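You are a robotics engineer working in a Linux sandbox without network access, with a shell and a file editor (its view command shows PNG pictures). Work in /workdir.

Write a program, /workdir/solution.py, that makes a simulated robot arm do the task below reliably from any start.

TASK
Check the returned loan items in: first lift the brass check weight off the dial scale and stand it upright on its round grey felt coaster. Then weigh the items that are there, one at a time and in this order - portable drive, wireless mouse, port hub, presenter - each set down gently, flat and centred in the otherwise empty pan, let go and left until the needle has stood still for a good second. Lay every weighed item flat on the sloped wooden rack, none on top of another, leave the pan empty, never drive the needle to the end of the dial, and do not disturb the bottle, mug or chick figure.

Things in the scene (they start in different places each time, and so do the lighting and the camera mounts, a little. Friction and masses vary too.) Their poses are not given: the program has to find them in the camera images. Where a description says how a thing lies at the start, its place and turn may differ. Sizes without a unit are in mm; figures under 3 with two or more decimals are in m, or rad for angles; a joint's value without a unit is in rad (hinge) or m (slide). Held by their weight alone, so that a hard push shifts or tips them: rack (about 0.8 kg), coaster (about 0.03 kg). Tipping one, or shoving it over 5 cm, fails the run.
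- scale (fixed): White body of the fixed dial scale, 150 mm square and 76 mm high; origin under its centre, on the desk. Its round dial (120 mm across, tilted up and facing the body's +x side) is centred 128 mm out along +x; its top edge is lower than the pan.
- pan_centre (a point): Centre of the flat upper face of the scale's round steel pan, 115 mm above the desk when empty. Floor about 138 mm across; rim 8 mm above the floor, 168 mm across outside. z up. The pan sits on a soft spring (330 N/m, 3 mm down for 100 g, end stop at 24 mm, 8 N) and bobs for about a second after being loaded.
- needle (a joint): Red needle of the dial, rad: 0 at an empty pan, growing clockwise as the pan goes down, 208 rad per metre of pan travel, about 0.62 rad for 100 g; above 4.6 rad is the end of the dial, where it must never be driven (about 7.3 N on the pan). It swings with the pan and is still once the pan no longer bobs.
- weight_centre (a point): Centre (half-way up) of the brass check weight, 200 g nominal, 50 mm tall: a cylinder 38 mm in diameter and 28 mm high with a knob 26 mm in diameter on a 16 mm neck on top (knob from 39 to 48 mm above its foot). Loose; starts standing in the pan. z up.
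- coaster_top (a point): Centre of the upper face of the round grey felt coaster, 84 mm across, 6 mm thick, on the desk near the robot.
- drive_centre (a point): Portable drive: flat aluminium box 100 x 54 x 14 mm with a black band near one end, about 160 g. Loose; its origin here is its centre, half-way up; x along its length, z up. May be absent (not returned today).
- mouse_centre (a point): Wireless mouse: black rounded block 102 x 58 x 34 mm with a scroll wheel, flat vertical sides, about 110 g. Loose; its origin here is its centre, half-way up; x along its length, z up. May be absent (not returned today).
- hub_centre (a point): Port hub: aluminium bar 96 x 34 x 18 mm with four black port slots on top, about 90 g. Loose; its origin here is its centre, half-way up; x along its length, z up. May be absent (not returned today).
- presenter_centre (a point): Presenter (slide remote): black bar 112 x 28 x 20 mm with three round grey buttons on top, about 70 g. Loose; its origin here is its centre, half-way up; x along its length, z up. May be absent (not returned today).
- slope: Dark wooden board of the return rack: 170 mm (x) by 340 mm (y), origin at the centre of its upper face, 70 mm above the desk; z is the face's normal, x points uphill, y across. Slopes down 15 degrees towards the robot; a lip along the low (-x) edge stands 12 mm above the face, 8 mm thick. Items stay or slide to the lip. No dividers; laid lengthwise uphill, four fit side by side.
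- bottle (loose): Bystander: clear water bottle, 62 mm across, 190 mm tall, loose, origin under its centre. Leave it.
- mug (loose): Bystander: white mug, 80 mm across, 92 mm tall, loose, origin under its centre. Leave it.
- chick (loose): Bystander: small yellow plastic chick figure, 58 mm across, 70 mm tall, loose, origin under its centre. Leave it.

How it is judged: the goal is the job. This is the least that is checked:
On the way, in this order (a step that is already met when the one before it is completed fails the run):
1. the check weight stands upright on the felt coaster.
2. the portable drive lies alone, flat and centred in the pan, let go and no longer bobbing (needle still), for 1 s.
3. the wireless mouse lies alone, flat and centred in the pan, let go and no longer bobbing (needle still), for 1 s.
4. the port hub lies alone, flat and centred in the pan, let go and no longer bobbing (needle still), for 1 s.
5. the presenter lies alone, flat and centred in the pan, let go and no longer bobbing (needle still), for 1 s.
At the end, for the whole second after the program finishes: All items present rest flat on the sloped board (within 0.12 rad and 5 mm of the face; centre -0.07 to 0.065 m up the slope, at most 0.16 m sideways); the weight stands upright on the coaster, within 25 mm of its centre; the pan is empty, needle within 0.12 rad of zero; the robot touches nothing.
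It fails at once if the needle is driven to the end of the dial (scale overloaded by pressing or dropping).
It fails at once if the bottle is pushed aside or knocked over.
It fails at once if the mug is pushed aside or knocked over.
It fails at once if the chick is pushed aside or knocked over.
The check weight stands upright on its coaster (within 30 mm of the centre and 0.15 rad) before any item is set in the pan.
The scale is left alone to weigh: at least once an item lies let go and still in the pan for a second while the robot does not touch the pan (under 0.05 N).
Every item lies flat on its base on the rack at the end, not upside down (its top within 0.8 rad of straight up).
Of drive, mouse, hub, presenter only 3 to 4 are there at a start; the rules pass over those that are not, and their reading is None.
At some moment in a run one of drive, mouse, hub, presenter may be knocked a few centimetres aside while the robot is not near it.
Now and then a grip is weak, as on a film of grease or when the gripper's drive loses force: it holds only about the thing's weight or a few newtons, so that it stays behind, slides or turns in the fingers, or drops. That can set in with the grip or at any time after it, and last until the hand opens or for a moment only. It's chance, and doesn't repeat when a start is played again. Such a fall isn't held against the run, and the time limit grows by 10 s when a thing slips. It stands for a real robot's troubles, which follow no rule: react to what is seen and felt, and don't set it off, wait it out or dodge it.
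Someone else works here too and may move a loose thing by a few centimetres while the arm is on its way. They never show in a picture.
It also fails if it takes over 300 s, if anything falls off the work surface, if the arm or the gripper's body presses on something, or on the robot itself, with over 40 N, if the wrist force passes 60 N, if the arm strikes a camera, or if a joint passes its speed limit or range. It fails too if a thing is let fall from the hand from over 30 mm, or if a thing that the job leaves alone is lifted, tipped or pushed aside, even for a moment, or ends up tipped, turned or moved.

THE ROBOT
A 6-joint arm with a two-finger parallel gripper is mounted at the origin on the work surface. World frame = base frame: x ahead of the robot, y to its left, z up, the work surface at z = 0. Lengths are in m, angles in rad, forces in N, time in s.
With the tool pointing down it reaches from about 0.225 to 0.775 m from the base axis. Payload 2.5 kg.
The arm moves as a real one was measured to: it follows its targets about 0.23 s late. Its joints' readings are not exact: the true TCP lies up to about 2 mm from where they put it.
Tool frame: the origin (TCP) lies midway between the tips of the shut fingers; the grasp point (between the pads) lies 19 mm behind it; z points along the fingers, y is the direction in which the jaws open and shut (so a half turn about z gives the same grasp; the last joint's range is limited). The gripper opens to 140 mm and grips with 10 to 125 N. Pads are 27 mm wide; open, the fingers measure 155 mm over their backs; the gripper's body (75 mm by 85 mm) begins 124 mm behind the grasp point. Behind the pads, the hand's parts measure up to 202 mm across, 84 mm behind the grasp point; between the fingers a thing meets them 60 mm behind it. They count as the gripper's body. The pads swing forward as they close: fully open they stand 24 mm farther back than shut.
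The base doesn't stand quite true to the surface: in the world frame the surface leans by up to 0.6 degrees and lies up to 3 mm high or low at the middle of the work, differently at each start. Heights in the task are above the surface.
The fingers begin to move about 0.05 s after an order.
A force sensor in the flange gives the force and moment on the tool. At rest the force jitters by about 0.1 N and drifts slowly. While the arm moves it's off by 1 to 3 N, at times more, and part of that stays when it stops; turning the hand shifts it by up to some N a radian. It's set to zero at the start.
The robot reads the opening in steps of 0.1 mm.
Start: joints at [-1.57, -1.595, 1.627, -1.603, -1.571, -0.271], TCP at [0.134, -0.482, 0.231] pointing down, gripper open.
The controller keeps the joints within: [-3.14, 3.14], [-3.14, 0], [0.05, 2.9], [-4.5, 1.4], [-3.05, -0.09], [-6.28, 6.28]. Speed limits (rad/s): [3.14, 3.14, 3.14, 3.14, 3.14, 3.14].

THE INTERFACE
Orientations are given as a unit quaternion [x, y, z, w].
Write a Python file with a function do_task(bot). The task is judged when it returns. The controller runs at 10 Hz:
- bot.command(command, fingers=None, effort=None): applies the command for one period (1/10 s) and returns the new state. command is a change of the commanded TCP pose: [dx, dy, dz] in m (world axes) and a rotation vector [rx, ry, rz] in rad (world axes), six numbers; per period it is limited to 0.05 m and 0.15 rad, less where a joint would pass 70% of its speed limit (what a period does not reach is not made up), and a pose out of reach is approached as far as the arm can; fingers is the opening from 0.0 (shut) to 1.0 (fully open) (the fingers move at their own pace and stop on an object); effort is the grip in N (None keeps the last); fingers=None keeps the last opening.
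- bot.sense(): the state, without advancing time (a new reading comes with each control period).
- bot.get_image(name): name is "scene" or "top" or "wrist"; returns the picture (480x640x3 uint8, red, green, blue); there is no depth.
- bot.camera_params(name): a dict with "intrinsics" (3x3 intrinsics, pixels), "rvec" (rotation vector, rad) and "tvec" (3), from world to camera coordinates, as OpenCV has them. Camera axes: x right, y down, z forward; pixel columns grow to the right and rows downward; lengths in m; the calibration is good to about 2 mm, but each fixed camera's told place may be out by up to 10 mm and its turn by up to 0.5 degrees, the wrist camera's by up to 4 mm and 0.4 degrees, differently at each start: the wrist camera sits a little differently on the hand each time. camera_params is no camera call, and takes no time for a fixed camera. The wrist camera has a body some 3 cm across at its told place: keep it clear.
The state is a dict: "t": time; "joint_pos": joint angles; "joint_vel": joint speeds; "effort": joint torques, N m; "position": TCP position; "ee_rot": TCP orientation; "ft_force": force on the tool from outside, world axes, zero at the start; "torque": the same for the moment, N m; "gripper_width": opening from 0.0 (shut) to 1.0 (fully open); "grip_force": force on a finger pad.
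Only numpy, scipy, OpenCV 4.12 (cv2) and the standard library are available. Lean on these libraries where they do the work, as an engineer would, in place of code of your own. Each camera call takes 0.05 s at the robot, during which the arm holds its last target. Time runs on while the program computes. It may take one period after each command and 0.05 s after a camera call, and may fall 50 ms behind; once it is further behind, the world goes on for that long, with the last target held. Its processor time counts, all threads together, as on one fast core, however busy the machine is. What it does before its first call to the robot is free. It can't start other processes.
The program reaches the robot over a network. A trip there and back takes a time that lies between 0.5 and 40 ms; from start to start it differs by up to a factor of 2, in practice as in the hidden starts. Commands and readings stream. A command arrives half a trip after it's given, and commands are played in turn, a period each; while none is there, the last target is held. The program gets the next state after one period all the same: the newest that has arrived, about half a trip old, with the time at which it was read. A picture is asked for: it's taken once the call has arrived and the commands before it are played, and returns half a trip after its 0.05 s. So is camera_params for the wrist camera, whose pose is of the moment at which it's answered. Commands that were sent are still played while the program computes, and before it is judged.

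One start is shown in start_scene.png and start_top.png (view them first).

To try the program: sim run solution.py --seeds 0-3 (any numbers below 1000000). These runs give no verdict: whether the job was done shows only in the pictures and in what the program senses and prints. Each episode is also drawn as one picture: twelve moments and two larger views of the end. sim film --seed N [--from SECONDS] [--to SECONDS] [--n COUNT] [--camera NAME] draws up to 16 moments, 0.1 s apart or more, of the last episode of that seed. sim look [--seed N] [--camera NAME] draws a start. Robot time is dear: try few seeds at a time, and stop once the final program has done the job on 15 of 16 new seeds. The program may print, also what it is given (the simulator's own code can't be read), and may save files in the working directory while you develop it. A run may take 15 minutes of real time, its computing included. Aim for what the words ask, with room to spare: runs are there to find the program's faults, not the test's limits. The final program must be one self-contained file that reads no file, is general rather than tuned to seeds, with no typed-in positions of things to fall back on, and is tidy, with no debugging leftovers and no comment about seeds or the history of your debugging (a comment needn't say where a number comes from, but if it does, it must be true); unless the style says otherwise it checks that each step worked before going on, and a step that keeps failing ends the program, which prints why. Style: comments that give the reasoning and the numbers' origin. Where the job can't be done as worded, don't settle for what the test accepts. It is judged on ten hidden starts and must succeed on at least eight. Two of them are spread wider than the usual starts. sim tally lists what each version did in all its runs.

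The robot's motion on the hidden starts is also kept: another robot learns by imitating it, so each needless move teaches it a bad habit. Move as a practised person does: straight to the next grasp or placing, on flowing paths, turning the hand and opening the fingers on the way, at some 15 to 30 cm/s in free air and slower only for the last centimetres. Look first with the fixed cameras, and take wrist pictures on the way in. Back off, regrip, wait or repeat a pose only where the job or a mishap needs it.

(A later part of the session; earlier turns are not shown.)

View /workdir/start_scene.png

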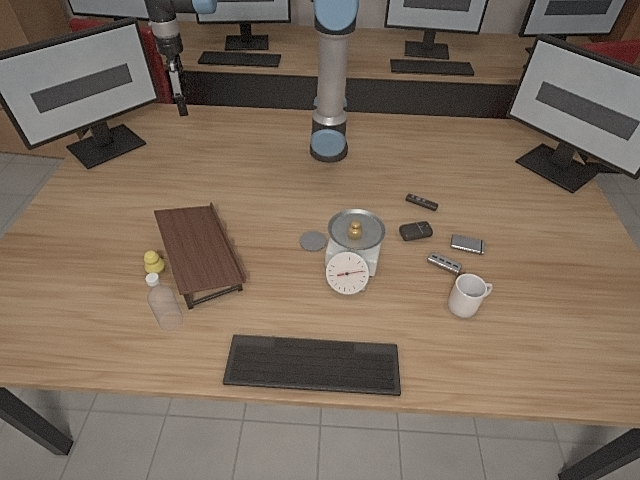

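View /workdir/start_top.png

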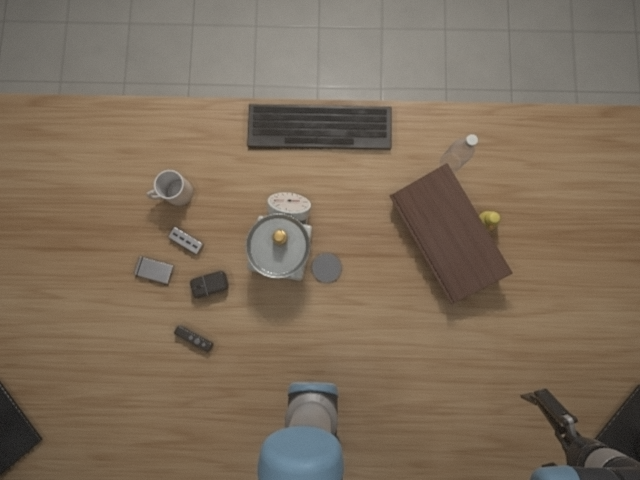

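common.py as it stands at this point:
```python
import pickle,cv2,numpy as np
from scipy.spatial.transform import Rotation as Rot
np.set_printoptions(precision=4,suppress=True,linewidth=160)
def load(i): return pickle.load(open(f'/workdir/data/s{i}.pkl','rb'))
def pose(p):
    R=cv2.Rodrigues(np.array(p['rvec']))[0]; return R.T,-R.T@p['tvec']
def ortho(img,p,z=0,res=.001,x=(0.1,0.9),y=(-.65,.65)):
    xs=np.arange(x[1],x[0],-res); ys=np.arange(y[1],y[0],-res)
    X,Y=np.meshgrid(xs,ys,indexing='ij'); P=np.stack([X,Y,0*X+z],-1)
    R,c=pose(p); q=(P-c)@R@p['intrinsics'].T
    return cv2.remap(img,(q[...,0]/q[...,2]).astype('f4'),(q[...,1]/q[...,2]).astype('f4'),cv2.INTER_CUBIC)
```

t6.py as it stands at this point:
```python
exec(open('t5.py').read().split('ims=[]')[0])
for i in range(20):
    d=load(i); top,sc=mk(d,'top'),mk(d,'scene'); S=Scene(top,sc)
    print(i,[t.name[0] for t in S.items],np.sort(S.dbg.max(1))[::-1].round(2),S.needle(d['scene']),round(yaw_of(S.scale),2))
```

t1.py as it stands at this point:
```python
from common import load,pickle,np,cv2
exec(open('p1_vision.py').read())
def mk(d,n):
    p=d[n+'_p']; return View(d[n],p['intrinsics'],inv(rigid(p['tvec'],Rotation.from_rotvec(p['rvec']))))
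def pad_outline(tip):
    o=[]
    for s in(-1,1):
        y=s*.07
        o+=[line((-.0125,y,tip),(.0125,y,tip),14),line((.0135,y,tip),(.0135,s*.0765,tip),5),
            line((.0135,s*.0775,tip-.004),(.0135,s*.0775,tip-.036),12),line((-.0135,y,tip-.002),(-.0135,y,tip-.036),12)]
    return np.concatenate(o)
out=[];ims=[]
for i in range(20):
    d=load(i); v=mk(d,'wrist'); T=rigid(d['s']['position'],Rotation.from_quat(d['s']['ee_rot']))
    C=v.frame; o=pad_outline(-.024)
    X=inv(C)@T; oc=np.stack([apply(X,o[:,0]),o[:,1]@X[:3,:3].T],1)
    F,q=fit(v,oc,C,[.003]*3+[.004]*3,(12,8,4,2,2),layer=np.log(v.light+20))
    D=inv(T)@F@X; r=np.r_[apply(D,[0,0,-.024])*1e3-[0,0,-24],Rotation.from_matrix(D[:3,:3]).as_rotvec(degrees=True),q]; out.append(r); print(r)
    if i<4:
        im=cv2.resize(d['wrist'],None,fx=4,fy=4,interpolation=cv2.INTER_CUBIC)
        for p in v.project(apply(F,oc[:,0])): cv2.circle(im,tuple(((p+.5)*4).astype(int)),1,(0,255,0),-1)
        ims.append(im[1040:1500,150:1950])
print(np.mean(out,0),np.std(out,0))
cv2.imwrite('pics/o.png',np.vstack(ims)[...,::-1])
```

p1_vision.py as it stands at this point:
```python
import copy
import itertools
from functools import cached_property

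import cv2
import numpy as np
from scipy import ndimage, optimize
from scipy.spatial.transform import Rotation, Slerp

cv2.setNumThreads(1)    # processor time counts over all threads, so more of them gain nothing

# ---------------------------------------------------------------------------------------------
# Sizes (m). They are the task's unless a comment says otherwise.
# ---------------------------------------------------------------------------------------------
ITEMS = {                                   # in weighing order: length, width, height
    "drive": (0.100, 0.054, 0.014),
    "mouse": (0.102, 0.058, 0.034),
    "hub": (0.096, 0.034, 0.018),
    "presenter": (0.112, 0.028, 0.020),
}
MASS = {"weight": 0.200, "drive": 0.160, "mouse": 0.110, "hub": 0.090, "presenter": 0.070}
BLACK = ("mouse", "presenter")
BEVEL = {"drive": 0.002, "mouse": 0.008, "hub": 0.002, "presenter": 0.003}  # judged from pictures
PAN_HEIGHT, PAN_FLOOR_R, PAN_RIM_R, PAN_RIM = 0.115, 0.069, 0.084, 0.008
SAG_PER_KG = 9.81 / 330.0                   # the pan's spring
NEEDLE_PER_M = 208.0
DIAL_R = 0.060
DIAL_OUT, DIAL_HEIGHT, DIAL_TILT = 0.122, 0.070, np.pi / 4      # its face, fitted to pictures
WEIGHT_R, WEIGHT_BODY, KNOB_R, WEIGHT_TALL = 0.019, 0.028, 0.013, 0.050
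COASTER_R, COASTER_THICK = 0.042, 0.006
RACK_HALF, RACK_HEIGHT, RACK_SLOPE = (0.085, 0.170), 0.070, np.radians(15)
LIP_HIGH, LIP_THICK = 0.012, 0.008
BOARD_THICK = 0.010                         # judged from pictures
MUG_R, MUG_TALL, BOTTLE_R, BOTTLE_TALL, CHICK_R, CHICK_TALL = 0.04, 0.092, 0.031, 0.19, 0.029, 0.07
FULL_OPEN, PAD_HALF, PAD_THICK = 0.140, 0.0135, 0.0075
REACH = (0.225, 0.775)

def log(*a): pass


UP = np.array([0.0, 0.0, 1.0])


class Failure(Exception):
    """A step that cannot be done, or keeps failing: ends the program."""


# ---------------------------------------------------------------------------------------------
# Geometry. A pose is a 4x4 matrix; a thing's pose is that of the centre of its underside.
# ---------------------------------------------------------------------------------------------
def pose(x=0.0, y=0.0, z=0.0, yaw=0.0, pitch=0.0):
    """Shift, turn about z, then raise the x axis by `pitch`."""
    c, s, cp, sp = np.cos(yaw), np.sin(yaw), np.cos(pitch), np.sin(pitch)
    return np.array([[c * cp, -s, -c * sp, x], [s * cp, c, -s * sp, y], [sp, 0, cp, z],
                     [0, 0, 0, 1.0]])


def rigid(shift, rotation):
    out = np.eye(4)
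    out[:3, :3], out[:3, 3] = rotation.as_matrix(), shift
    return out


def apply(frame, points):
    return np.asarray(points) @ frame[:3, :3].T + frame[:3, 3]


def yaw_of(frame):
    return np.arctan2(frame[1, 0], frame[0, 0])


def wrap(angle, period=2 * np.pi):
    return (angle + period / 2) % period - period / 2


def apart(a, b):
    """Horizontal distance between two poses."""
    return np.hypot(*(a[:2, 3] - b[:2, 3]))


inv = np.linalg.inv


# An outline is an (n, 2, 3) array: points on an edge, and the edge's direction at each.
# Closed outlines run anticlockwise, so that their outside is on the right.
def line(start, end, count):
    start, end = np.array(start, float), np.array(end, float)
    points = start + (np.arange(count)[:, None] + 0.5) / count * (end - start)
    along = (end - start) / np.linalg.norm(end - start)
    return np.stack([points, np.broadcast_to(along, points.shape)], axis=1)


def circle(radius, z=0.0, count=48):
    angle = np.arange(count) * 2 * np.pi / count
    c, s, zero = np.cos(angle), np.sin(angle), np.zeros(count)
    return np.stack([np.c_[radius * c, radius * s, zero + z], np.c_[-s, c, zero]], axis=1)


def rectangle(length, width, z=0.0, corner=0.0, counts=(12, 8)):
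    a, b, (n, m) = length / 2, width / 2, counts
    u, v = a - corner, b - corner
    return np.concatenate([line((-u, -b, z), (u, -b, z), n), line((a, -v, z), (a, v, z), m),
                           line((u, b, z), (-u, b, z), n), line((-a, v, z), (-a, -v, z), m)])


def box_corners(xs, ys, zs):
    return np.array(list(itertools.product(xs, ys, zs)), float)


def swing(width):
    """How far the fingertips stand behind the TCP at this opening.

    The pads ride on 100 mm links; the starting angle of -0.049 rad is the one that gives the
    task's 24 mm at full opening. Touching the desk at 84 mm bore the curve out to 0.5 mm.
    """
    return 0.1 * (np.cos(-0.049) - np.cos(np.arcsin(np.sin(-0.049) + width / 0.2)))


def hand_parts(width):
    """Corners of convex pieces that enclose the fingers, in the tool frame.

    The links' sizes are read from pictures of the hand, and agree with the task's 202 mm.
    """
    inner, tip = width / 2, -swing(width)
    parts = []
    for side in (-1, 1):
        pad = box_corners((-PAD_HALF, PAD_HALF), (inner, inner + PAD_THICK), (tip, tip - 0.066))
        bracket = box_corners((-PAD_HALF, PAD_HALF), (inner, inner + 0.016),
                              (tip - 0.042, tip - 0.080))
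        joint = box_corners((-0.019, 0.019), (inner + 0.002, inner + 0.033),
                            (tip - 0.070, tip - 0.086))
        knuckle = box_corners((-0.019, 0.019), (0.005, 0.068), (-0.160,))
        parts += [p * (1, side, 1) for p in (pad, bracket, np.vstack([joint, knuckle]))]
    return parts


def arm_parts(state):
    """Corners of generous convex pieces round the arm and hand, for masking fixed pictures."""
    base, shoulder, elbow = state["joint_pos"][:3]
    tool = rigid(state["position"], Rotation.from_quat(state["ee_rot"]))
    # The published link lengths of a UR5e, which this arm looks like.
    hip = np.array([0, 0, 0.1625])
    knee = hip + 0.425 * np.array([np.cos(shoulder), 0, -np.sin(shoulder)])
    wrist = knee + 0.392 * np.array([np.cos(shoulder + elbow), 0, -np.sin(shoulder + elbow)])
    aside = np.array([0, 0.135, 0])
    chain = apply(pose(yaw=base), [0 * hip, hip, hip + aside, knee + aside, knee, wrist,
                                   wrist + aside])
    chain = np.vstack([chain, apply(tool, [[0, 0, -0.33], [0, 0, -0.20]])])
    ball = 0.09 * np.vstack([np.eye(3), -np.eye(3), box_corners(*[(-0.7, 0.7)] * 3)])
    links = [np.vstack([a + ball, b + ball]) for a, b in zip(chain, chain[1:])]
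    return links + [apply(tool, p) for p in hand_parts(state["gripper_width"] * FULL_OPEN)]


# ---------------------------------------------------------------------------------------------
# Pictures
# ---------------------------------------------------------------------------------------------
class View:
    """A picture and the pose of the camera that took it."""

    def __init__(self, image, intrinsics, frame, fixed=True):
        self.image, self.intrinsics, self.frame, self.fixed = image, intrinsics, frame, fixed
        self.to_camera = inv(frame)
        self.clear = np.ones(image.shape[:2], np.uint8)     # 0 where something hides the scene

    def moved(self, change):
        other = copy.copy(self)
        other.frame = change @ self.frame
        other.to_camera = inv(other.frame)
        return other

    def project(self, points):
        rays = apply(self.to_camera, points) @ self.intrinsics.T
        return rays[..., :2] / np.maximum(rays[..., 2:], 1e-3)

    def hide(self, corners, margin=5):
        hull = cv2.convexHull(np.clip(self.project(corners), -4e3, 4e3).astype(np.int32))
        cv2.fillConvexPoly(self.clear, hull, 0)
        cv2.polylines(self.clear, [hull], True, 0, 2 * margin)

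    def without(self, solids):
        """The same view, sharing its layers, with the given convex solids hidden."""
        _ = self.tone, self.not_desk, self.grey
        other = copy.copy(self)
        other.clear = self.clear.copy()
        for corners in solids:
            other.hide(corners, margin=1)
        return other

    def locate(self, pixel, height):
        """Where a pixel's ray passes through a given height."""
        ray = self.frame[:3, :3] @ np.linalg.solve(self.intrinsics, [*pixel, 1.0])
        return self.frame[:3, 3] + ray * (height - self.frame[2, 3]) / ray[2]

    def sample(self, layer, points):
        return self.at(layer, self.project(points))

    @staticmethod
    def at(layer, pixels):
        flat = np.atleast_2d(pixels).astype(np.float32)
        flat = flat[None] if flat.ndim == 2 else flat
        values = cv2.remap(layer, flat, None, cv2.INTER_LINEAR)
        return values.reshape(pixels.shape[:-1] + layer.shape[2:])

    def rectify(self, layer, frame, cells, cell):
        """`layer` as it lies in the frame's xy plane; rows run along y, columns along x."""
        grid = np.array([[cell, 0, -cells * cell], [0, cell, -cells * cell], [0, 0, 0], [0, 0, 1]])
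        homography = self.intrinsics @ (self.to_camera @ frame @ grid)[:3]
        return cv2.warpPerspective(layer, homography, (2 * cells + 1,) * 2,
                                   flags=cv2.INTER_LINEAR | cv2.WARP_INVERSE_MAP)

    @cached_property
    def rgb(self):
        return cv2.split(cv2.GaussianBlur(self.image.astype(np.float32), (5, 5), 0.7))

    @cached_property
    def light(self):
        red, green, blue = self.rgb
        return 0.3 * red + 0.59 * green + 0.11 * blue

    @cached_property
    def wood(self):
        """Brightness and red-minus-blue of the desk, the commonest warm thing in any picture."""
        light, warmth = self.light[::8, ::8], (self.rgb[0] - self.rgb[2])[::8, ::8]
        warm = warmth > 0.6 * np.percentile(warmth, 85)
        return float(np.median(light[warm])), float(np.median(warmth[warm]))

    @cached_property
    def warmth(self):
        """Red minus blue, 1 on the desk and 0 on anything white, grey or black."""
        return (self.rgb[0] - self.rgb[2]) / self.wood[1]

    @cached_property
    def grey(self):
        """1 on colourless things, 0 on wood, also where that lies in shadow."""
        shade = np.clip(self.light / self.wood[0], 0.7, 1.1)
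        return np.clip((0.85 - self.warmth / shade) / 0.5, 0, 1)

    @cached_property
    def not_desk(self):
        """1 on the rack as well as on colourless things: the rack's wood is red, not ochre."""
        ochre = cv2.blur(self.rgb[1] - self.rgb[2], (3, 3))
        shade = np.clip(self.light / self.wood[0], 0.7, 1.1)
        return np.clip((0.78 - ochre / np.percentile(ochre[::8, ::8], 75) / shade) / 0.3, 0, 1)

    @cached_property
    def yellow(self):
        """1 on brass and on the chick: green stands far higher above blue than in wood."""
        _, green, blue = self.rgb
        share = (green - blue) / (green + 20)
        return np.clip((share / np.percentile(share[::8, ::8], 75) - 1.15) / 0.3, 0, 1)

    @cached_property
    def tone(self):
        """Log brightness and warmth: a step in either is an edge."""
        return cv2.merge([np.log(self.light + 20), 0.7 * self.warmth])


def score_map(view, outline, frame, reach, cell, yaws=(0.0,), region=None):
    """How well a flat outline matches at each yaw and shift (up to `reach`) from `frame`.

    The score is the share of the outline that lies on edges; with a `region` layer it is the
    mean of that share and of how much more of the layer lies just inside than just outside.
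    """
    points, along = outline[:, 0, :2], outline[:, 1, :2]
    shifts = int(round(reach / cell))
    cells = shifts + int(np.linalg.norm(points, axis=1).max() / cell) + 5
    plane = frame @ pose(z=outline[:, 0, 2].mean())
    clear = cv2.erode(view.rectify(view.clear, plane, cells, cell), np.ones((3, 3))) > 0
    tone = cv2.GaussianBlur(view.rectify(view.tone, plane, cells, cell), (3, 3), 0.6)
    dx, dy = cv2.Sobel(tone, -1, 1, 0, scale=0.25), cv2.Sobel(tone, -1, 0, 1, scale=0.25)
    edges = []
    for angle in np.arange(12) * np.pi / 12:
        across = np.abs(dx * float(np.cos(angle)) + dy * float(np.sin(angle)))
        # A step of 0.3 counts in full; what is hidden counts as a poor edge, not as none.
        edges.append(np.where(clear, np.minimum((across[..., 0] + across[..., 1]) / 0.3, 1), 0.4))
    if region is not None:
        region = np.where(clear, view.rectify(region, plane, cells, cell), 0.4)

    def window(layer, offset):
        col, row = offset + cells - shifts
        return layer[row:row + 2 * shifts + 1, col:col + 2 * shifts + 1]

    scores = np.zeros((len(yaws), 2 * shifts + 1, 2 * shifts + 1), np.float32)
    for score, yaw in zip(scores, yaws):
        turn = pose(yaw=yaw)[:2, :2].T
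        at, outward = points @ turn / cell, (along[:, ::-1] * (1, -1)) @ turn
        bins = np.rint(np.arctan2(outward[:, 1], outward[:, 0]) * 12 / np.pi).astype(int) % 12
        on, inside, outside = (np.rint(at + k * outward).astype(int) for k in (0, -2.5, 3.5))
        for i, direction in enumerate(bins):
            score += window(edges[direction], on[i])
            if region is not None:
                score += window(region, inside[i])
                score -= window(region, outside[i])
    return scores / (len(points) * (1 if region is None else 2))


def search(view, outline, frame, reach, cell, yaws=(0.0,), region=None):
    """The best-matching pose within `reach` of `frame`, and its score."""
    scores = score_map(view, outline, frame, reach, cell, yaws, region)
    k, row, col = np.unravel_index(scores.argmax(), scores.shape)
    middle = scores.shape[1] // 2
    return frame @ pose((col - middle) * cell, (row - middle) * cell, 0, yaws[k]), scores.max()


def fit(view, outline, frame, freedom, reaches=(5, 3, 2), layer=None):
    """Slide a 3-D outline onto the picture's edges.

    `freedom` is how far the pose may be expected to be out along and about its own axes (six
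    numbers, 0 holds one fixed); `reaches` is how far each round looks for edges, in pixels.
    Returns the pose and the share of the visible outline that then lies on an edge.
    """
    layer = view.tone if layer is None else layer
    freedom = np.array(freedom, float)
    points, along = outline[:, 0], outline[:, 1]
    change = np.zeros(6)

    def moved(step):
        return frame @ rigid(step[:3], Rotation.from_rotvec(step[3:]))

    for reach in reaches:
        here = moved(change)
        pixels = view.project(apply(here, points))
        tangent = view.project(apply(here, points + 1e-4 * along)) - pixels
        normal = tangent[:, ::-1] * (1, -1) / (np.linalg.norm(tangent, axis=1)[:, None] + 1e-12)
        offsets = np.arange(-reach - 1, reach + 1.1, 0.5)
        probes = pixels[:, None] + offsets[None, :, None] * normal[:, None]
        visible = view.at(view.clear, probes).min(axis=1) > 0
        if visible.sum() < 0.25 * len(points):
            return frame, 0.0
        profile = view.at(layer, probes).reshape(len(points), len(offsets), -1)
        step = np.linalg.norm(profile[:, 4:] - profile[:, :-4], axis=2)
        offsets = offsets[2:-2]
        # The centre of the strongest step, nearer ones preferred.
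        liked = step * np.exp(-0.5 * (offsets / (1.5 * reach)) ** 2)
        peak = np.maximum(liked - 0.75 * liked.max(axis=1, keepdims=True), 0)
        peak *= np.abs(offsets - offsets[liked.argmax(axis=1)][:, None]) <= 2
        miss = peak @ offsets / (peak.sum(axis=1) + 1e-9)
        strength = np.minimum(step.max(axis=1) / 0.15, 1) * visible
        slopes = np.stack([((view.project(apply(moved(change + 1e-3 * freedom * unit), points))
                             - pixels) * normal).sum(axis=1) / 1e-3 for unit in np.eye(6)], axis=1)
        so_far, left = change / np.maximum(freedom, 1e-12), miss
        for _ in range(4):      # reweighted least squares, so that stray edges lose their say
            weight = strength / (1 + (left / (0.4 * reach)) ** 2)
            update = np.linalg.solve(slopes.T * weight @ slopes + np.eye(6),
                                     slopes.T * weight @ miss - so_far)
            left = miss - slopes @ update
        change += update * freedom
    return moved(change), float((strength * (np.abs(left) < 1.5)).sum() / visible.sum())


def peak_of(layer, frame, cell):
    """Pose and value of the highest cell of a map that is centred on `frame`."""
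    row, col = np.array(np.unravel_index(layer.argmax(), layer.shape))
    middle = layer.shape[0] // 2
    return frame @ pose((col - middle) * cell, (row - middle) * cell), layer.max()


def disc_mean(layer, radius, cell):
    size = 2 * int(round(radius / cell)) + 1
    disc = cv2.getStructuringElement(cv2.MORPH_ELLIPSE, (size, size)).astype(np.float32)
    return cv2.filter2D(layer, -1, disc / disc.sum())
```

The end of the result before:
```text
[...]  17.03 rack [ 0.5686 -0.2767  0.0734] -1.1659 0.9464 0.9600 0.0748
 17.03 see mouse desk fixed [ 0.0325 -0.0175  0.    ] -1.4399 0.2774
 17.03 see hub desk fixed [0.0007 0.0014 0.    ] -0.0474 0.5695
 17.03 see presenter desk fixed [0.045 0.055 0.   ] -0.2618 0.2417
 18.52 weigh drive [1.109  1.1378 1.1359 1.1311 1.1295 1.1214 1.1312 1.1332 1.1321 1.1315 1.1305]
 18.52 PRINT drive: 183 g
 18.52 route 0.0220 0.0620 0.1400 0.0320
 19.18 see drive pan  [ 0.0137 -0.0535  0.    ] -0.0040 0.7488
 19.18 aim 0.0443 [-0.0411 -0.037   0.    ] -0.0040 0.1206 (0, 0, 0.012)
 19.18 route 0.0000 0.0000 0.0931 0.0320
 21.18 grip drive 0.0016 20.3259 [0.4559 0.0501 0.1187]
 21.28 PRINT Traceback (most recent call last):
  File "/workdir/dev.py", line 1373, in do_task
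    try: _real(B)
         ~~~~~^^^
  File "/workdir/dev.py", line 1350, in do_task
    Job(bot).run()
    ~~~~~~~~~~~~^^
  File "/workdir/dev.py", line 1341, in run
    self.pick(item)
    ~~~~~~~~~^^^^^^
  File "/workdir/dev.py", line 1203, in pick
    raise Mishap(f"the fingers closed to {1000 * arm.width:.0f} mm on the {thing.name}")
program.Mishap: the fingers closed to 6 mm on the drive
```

```bash
cd /workdir; wc -l p?_*.py; cat > lg.py <<'E'
from common import *
import sys
def read(s):
    f=open(f'/workdir/logs/s{s}.pkl','rb'); R=[]
    while True:
        try: R.append(pickle.load(f))
        except Exception: return R
if __name__=='__main__':
    s,mode=sys.argv[1:3]; a,b=map(float,sys.argv[3:5]); R=read(s)
    if mode=='f':
        for r in R:
            if r[0]=='cmd' and a<=r[3]['t']<=b:
                x=r[3]; print('%.2f'%x['t'],x['position'],x['ft_force'].round(1),x['torque'].round(2),'w %.1f g %.1f'%(x['gripper_width']*140,x['grip_force']))
    else:
        ims=[]
        for r in R:
            if r[0]=='img' and r[1] in mode.split(',') and a<=r[3]['t']<=b:
                im=r[2].copy(); cv2.putText(im,'%.2f'%r[3]['t'],(5,20),0,.7,(255,255,0),2); ims.append(im)
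        ims=ims[:12]; n=3 if len(ims)<=9 else 4; ims+=[ims[0]*0]*(-len(ims)%n)
        o=np.vstack([np.hstack(ims[i:i+n]) for i in range(0,len(ims),n)])
        cv2.imwrite('pics/o.png',cv2.resize(o,None,fx=3/n,fy=3/n,interpolation=cv2.INTER_AREA)[...,::-1])
E
python3 lg.py 0 f 4.3 12.8; python3 lg.py 0 wrist,top 1 30
```

View /workdir/pics/o.png

```text
  361 p1_vision.py
  450 p2_scene.py
  157 p3_arm.py
  382 p4_job.py
 1350 total
4.32 [0.4854 0.0756 0.1502] [-0.4  0.6 -0.6] [0.03 0.04 0.  ] w 66.0 g 0.0
4.42 [0.4852 0.076  0.1412] [-0.8  0.8 -0.3] [0.04 0.01 0.01] w 66.0 g 0.0
4.52 [0.485  0.0764 0.1336] [-0.4 -0.  -0.4] [0.01 0.01 0.01] w 66.0 g 0.0
4.62 [0.4849 0.0766 0.128 ] [-0.9 -0.2 -0.4] [0.03 0.03 0.  ] w 66.0 g 0.0
4.72 [0.4849 0.0766 0.1242] [-0.3  0.2  0.1] [ 0.02  0.02 -0.  ] w 66.0 g 0.0
4.82 [0.4848 0.0767 0.1217] [-0.3  0.1 -0.6] [0.02 0.01 0.  ] w 66.0 g 0.0
4.92 [0.4848 0.0767 0.1205] [ 0.   0.5 -0.1] [0.01 0.01 0.01] w 66.0 g 0.0
5.02 [0.4848 0.0767 0.12  ] [-0.6  0.1 -0.4] [0.02 0.01 0.  ] w 60.1 g 0.0
5.12 [0.4848 0.0767 0.1197] [ 3.9  1.7 -2.2] [ 0.36 -0.84 -0.  ] w 36.4 g 20.2
5.22 [0.4849 0.0767 0.1197] [-0.6 -0.2  0.2] [ 0.01  0.06 -0.  ] w 36.4 g 19.8
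5.32 [0.4848 0.0767 0.1196] [-0.6 -0.2 -0.3] [ 0. -0. -0.] w 36.4 g 19.8
5.42 [0.4848 0.0767 0.1206] [-0.2  0.1 -1.4] [-0.03 -0.11  0.  ] w 36.4 g 19.8
5.52 [0.4847 0.0767 0.1244] [-0.6 -0.7 -2.4] [-0.   -0.03  0.  ] w 36.4 g 19.7
5.62 [0.4847 0.0767 0.133 ] [-1.   0.7 -2.9] [0.03 0.03 0.  ] w 36.4 g 19.7
5.72 [0.4852 0.076  0.1458] [ 0.4 -0.1 -2.5] [0.09 0.01 0.  ] w 36.4 g 19.7
5.82 [0.4865 0.0731 0.1593] [-0.3  0.8 -2. ] [0.13 0.06 0.01] w 36.4 g 19.7
5.92 [0.4888 0.0668 0.1703] [ 0.   0.3 -1.5] [0.13 0.06 0.  ] w 36.4 g 19.7
6.02 [0.4929 0.0559 0.1774] [-1.   2.  -1.5] [0.19 0.09 0.01] w 36.4 g 19.7
6.12 [0.4989 0.0397 0.1797] [-0.8  1.2 -1.7] [0.13 0.05 0.  ] w 36.4 g 19.7
6.22 [0.5063 0.0198 0.177 ] [-0.5 -1.3 -1. ] [ 0.02 -0.   -0.  ] w 36.4 g 19.7
6.32 [ 0.5138 -0.0008  0.1693] [-1.2 -0.7 -0.6] [-0.03 -0.01  0.01] w 36.4 g 19.7
6.42 [ 0.5205 -0.0194  0.1569] [-1.7  0.1 -2.1] [-0.07 -0.    0.01] w 36.4 g 19.7
6.52 [ 0.526  -0.0345  0.1399] [-1.2 -1.3 -2.3] [-0.08 -0.03 -0.  ] w 36.4 g 19.7
6.67 [ 0.5309 -0.0496  0.1083] [-0.3 -0.2 -2.3] [-0.06  0.01  0.01] w 36.4 g 19.7
6.78 [ 0.5325 -0.0541  0.0919] [-0.6 -0.5 -2.3] [-0.03 -0.01  0.  ] w 36.4 g 19.7
6.88 [ 0.5335 -0.0564  0.0761] [-0.   0.1 -1.5] [0.01 0.   0.01] w 36.4 g 19.7
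7.04 [ 0.5345 -0.058   0.0547] [-0.3 -0.1 -2.1] [0.01 0.01 0.  ] w 36.4 g 19.7
7.14 [ 0.535  -0.0586  0.046 ] [-0.3  0.8 -1.1] [ 0.04 -0.    0.01] w 36.4 g 19.7
7.24 [ 0.5352 -0.0592  0.0377] [ 0.6  0.7 -3.2] [ 0.02 -0.01  0.  ] w 36.4 g 19.7
7.34 [ 0.5352 -0.0596  0.0305] [ 0.3 -0.6 -2.4] [0.   0.01 0.  ] w 36.4 g 19.7
7.44 [ 0.5352 -0.0599  0.0249] [-0.4  0.2 -2.9] [ 0. -0.  0.] w 36.4 g 19.7
7.54 [ 0.5352 -0.06    0.0211] [ 0.4  1.3 -2.3] [ 0.03 -0.02  0.  ] w 36.4 g 19.7
7.64 [ 0.5351 -0.06    0.0189] [ 0.3  0.7 -2.4] [ 0.04 -0.01  0.02] w 36.4 g 19.7
7.74 [ 0.5352 -0.06    0.0178] [ 0.2  0.8 -2.3] [ 0.04 -0.02  0.  ] w 36.4 g 19.7
7.84 [ 0.5352 -0.0601  0.0174] [ 0.4  0.6 -0. ] [ 0.03 -0.01  0.01] w 42.3 g 0.0
7.94 [ 0.5353 -0.0601  0.0173] [ 0.4  0.9 -0.1] [ 0.04 -0.01 -0.  ] w 56.4 g 0.0
8.11 [ 0.5353 -0.0601  0.0173] [ 0.7  0.5 -0.5] [ 0.03 -0.02  0.  ] w 56.4 g 0.0
8.21 [ 0.5353 -0.0601  0.0184] [-0.3  0.6 -0. ] [ 0.01 -0.    0.01] w 56.4 g 0.0
8.31 [ 0.5352 -0.0601  0.0224] [-0.7 -0.  -0.6] [0.02 0.01 0.01] w 56.4 g 0.0
8.41 [ 0.5353 -0.0601  0.0312] [-0.6  0.  -1.1] [ 0.03  0.03 -0.  ] w 56.4 g 0.0
8.51 [ 0.5355 -0.0602  0.0458] [-0.3  1.9 -1.5] [ 0.04 -0.    0.01] w 56.4 g 0.0
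8.61 [ 0.536  -0.0603  0.0654] [-0.4 -1.1 -1.6] [-0.  0. -0.] w 56.4 g 0.0
8.71 [ 0.5362 -0.0594  0.0864] [ 0.1 -1.4  0.7] [-0.05 -0.    0.  ] w 56.4 g 0.0
8.81 [ 0.5357 -0.0551  0.105 ] [ 0.  -0.6 -0.5] [-0.09  0.01 -0.  ] w 62.4 g 0.0
8.91 [ 0.5346 -0.0454  0.1204] [-0.2 -1.9  0.4] [-0.14 -0.02 -0.  ] w 78.0 g 0.0
9.01 [ 0.5328 -0.0292  0.1325] [-0.5 -1.1  0.8] [-0.11  0.03  0.  ] w 78.0 g 0.0
9.11 [ 0.5305 -0.0077  0.1413] [-1.1 -1.  -0.1] [-0.06  0.01 -0.  ] w 78.0 g 0.0
9.21 [0.5279 0.0169 0.1468] [-1.5 -1.5 -1. ] [-0.01  0.01 -0.  ] w 78.0 g 0.0
9.31 [0.525 0.043 0.15 ] [-0.8 -1.2 -0.6] [-0.01  0.02  0.  ] w 78.0 g 0.0
9.41 [0.522  0.0699 0.1513] [-1.5 -0.3  1.3] [0.   0.04 0.  ] w 78.0 g 0.0
9.51 [0.5189 0.097  0.1517] [-1.2  0.  -0.6] [-0.    0.03 -0.  ] w 78.0 g 0.0
9.61 [0.5158 0.1243 0.1515] [ 0.8 -0.8  1.2] [ 0.    0.03 -0.  ] w 78.0 g 0.0
9.71 [0.5127 0.1516 0.1512] [-1.6 -0.1 -1. ] [ 0.01  0.05 -0.  ] w 78.0 g 0.0
9.81 [0.5096 0.179  0.1508] [-1.2 -0.5  0. ] [0.01 0.02 0.  ] w 78.0 g 0.0
9.91 [0.5065 0.2063 0.1504] [-1.7  0.7 -0.7] [0.01 0.04 0.  ] w 78.0 g 0.0
10.01 [0.5034 0.2337 0.1499] [-2.6  1.2 -1.7] [0.02 0.08 0.  ] w 78.0 g 0.0
10.11 [0.5003 0.2611 0.1495] [-1.6 -0.2 -0.2] [0.03 0.07 0.01] w 78.0 g 0.0
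10.21 [0.4972 0.2885 0.149 ] [-3.   0.7 -0.6] [ 0.01  0.08 -0.  ] w 78.0 g 0.0
10.31 [0.4941 0.3159 0.148 ] [-2.2 -1.   0.1] [ 0.01  0.08 -0.  ] w 78.0 g 0.0
10.41 [0.4911 0.3432 0.1458] [-3.2  0.7  0.6] [0.04 0.06 0.  ] w 78.0 g 0.0
10.51 [0.4881 0.37   0.141 ] [-2.2 -0.4  0.9] [ 0.05  0.09 -0.  ] w 78.0 g 0.0
10.61 [0.4851 0.3954 0.1327] [-1.9 -0.6  0.4] [0.08 0.07 0.  ] w 78.0 g 0.0
10.71 [0.4824 0.4177 0.1203] [-2.5 -0.2  1.6] [0.11 0.11 0.01] w 78.0 g 0.0
10.88 [0.4788 0.4438 0.0938] [-3.2  0.4 -0.6] [0.13 0.13 0.  ] w 78.0 g 0.0
10.97 [0.4776 0.4521 0.0796] [-2.3 -0.1  0.3] [0.09 0.09 0.01] w 78.0 g 0.0
11.07 [0.4767 0.4566 0.0645] [-3.3  0.8 -1.3] [0.08 0.12 0.01] w 78.0 g 0.0
11.24 [0.4755 0.4586 0.0427] [-3.2  0.5 -0.9] [0.02 0.13 0.  ] w 78.0 g 0.0
11.34 [0.4752 0.4587 0.0335] [-3.4  0.9 -0.6] [0.04 0.13 0.02] w 78.0 g 0.0
11.44 [0.4748 0.4586 0.0249] [-2.9 -0.4 -1.2] [0.03 0.11 0.01] w 78.0 g 0.0
11.54 [0.4745 0.4586 0.0174] [-2.6  0.  -0.7] [0.04 0.08 0.01] w 78.0 g 0.0
11.64 [0.4744 0.4586 0.0119] [-3.4 -0.1  0.9] [0.03 0.1  0.01] w 78.0 g 0.0
11.74 [0.4743 0.4586 0.0079] [-2.5 -0.6 -0.3] [0.01 0.09 0.01] w 78.0 g 0.0
11.84 [0.4743 0.4586 0.0055] [-2.9 -0.3 -0.4] [0.02 0.1  0.  ] w 78.0 g 0.0
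11.94 [0.4743 0.4586 0.0044] [-2.2  0.7 -0.3] [0.03 0.09 0.01] w 78.0 g 0.0
12.04 [0.4743 0.4586 0.0038] [-2.5  0.1 -0.3] [0.03 0.08 0.01] w 72.0 g 0.0
12.14 [0.4748 0.4589 0.0041] [-1.6  1.1 -0.9] [ 0.18 -0.09  0.  ] w 53.0 g 19.5
12.24 [0.4747 0.4588 0.004 ] [-1.6  0.7  3.5] [ 0.19 -0.2  -0.01] w 53.1 g 20.3
12.34 [0.4747 0.4588 0.004 ] [-1.1  0.8  2.4] [ 0.28 -0.35 -0.01] w 53.1 g 20.1
12.44 [0.4742 0.4586 0.0045] [-3.   0.8 -3.1] [0.02 0.11 0.02] w 53.0 g 19.3
12.54 [0.474  0.4584 0.0082] [-2.6  0.6 -3.1] [0.04 0.09 0.01] w 53.0 g 19.3
12.64 [0.4741 0.4584 0.017 ] [-3.3  0.8 -2.7] [0.07 0.11 0.01] w 53.0 g 19.3
12.74 [0.4743 0.4574 0.03  ] [-3.   0.9 -2. ] [0.16 0.11 0.01] w 53.0 g 19.3
```

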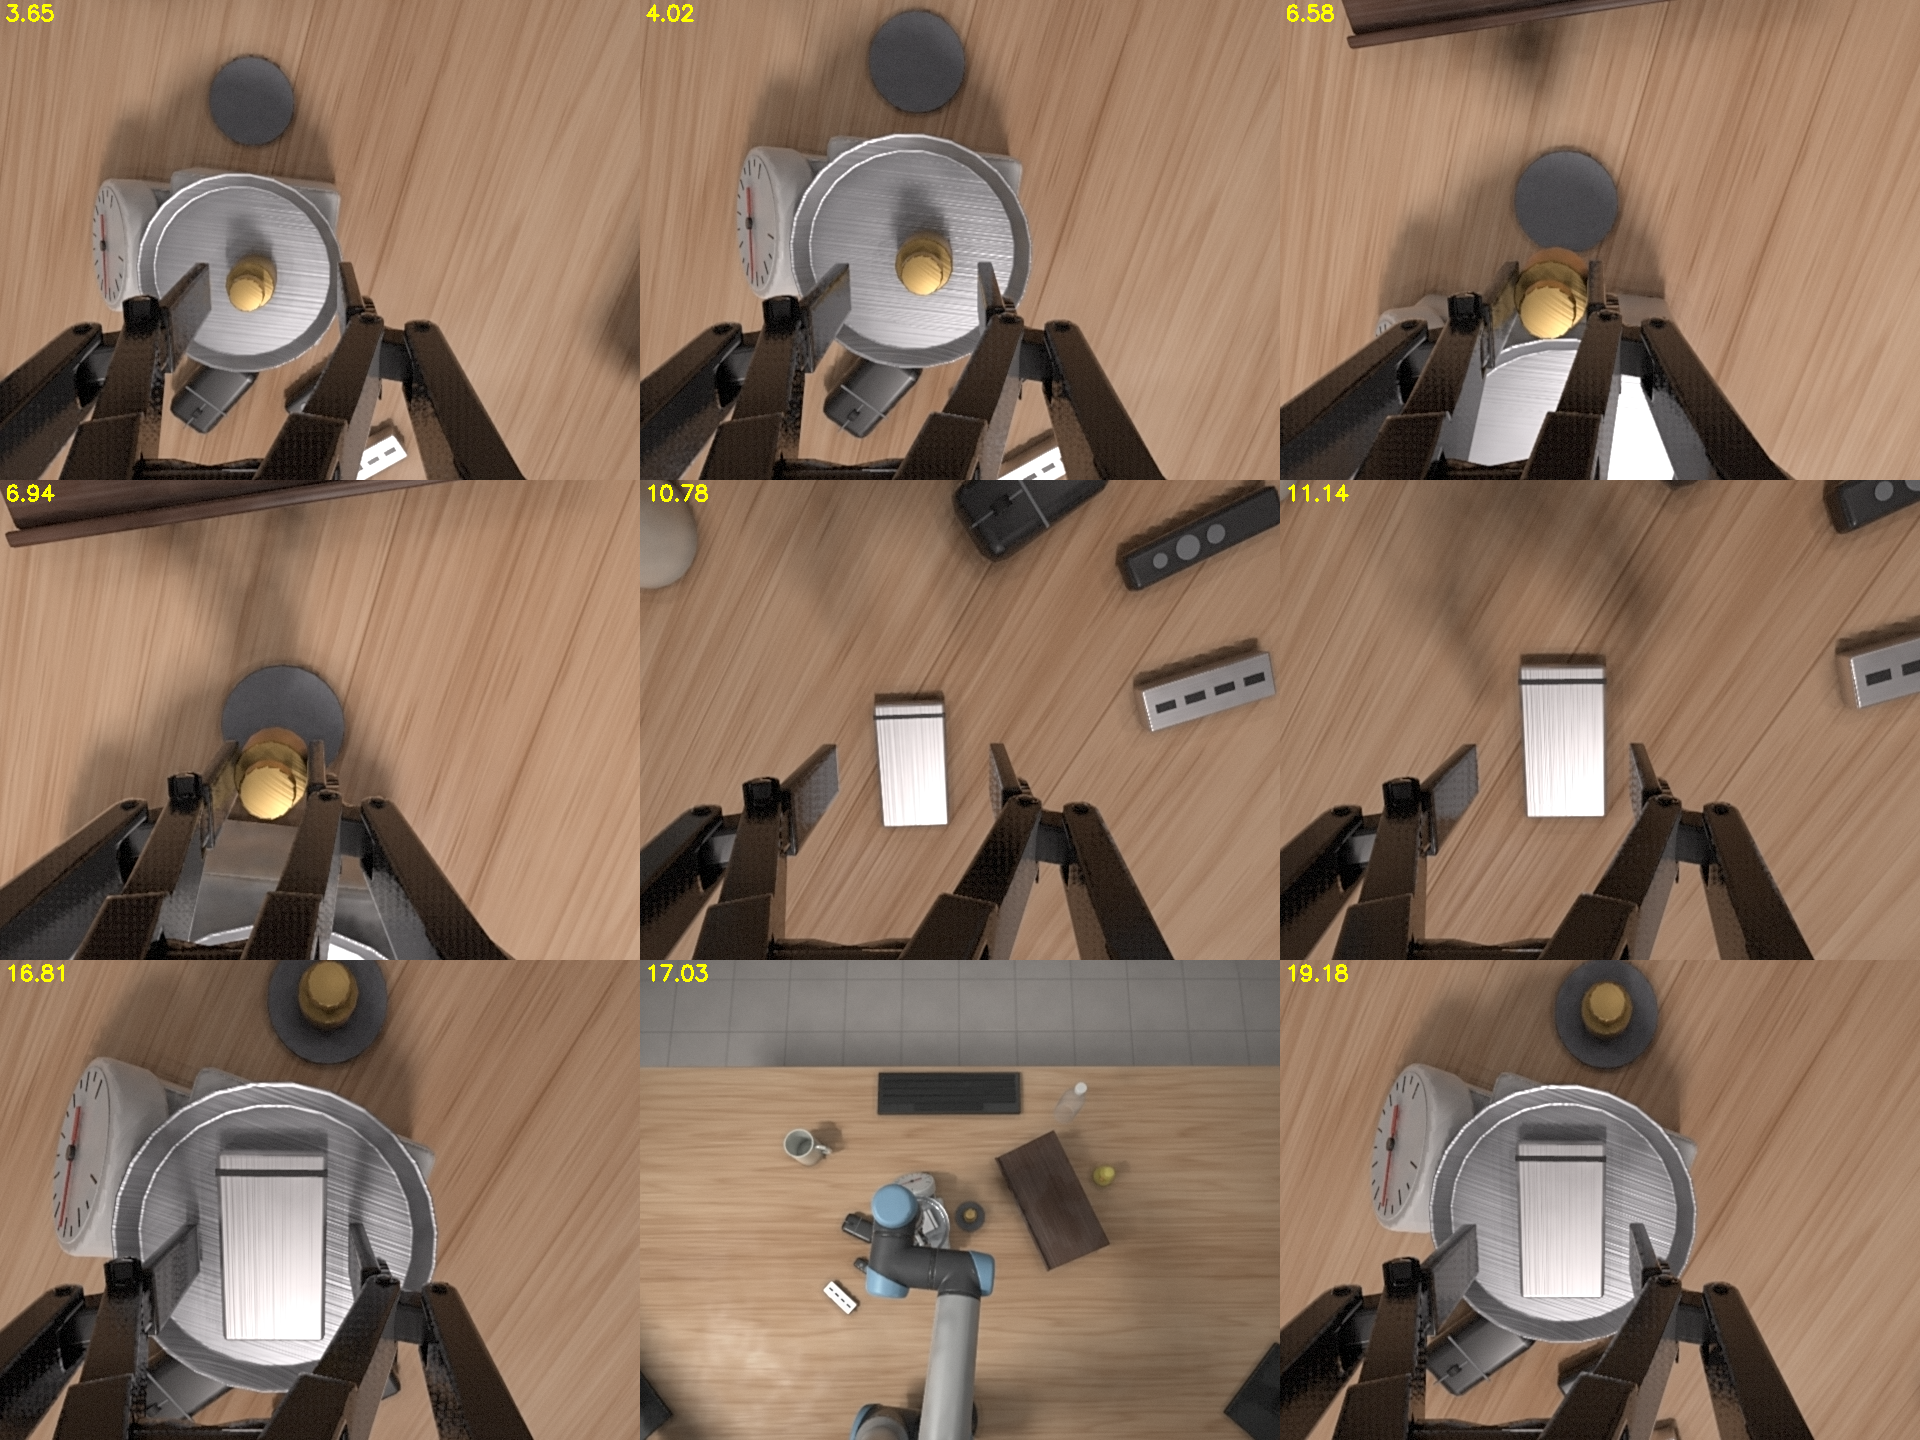

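```bash
cd /workdir; python3 lg.py 0 f 20.3 22; python3 - <<'E'
t=open('p1_vision.py').read()
i=t.index("    tone = cv2.GaussianBlur(view.rectify(view.tone"); j=t.index("    if region is not None:\n        region = np.where")
t=t[:i]+'''    # Edge energy is taken on a grid twice as fine, so that thin lines count as well as steps.
    tone = cv2.GaussianBlur(view.rectify(view.tone, plane, 2 * cells, cell / 2), (5, 5), 0.8)
    dx, dy = cv2.Sobel(tone, -1, 1, 0, scale=0.5), cv2.Sobel(tone, -1, 0, 1, scale=0.5)
    xx, xy, yy = (cv2.pyrDown(p[..., 0] + p[..., 1]) for p in (dx * dx, dx * dy, dy * dy))
    edges = []
    for angle in np.arange(12) * np.pi / 12:
        c, s = float(np.cos(angle)), float(np.sin(angle))
        across = np.sqrt(np.abs(c * c * xx + 2 * c * s * xy + s * s * yy))
        # A step of 0.3 counts in full; what is hidden counts as a poor edge, not as none.
        edges.append(np.where(clear, np.minimum(across / 0.3, 1), 0.4))
'''+t[j:]
open('p1_vision.py','w').write(t)
E
cat > rp.py <<'E'
"""offline replay helpers"""
from lg import read,np,cv2
exec(''.join(open(f).read() for f in('p1_vision.py','p2_scene.py','p3_arm.py','p4_job.py')))
def log(*a): print(*[('%.4f'%x if isinstance(x,(float,np.floating)) else x) for x in a])
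class Fake:
    def __init__(s,seed):
        s.R=read(seed); s.par={r[1]:r[2] for r in s.R if r[0]=='par'}; s.i=0; s.st=[r[1] for r in s.R if r[0]=='sense'][0]; s.t=0
    def camera_params(s,n): return s.par[n]
    def sense(s): return s.st
    def seek(s,t,n):
        k=min((i for i,r in enumerate(s.R) if r[0]=='img' and r[1]==n),key=lambda i:abs(s.R[i][3]['t']-t)); s.t=t; s.st=s.R[k-1][-1] if s.R[k-1][0]=='sense' else s.R[k][3]; return k
    def get_image(s,n):
        k=s.seek(s.t,n); s.st=s.R[k][3]; return s.R[k][2]
def job(seed):
    b=Fake(seed); return Job(b),b
def view(J,b,t,n='wrist'): b.seek(t,n); return J.look(n)
def draw(im,v,o,f,c=(0,255,0)):
    for p in v.project(apply(f,o[:,0] if o.ndim==3 else o)): cv2.circle(im,tuple(np.rint(p).astype(int)),1,c,-1)
E
cat > t6.py <<'E'
from rp import *
J,b=job(0); S=J.scene
for t in (3.65,4.02): S.see_pan(view(J,b,t),.0061)
S.things['weight'].on=None
it=S.things['drive']; ims=[]
for t in (16.81,19.18):
    v=view(J,b,t); it.frame=pose(*S.pan[:2,3],.112,yaw_of(J.arm.tool)); it.on='pan'
    sc=score_map(v,it.outline(),it.frame,.06,.002,[0.])
    S.see_item(v,it); im=v.image.copy(); draw(im,v,it.outline(),it.frame); ims+=[im,cv2.resize(np.dstack([sc[0]*255]*3).astype('u1'),(480,480),interpolation=0)]
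cv2.imwrite('pics/o.png',np.hstack(ims)[...,::-1])
E
python3 t6.py
```

View /workdir/pics/o.png

```text
20.38 [0.4522 0.0499 0.1234] [-1.7 -0.1 -0.2] [-0.    0.06 -0.  ] w 78.0 g 0.0
20.48 [0.4522 0.0499 0.1193] [-1.5  0.5  1.9] [ 0.14 -0.05  0.01] w 78.0 g 1.5
20.58 [0.4522 0.0499 0.1171] [-1.3  0.7  1.3] [ 0.09 -0.04  0.  ] w 78.0 g 0.7
20.68 [0.4522 0.0499 0.1161] [-1.3  0.2  1.5] [0.1  0.01 0.01] w 78.0 g 0.8
20.78 [0.4527 0.05   0.1159] [ 2.   3.6 13.9] [ 1.23 -1.57  0.01] w 72.2 g 7.0
20.88 [0.455  0.0501 0.1177] [ 5.3  4.9 33.2] [ 1.99 -3.05 -0.01] w 47.6 g 16.4
20.98 [0.456  0.05   0.1187] [ 6.6  5.2 40.8] [ 2.   -3.34 -0.02] w 22.5 g 20.2
21.08 [0.4558 0.0501 0.1187] [ 5.4  4.9 39.8] [ 2.06 -2.84  0.06] w 1.6 g 20.6
21.18 [0.4559 0.0501 0.1187] [ 5.5  6.3 40.6] [ 2.14 -2.64  0.06] w 1.6 g 20.3
21.28 [0.4556 0.05   0.1186] [-5.8  1.6 43. ] [ 0.43  0.92 -0.01] w 5.8 g 22.3
mount [ 0.0015  0.0033 -0.0023] 1.0000
rack [ 0.5758 -0.2783  0.07  ] -1.1649 0.8730 0.9569 0.0700
start needle 1.2921
pan [0.4941 0.0775 0.1169] 0.5302 0.4855
pan [0.495  0.0793 0.1155] 0.5741 0.5432
see drive pan  [-0.0012 -0.0003  0.    ] -0.0141 0.7027
see drive pan  [ 0.0058 -0.0517  0.    ] -0.0155 0.7855
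```

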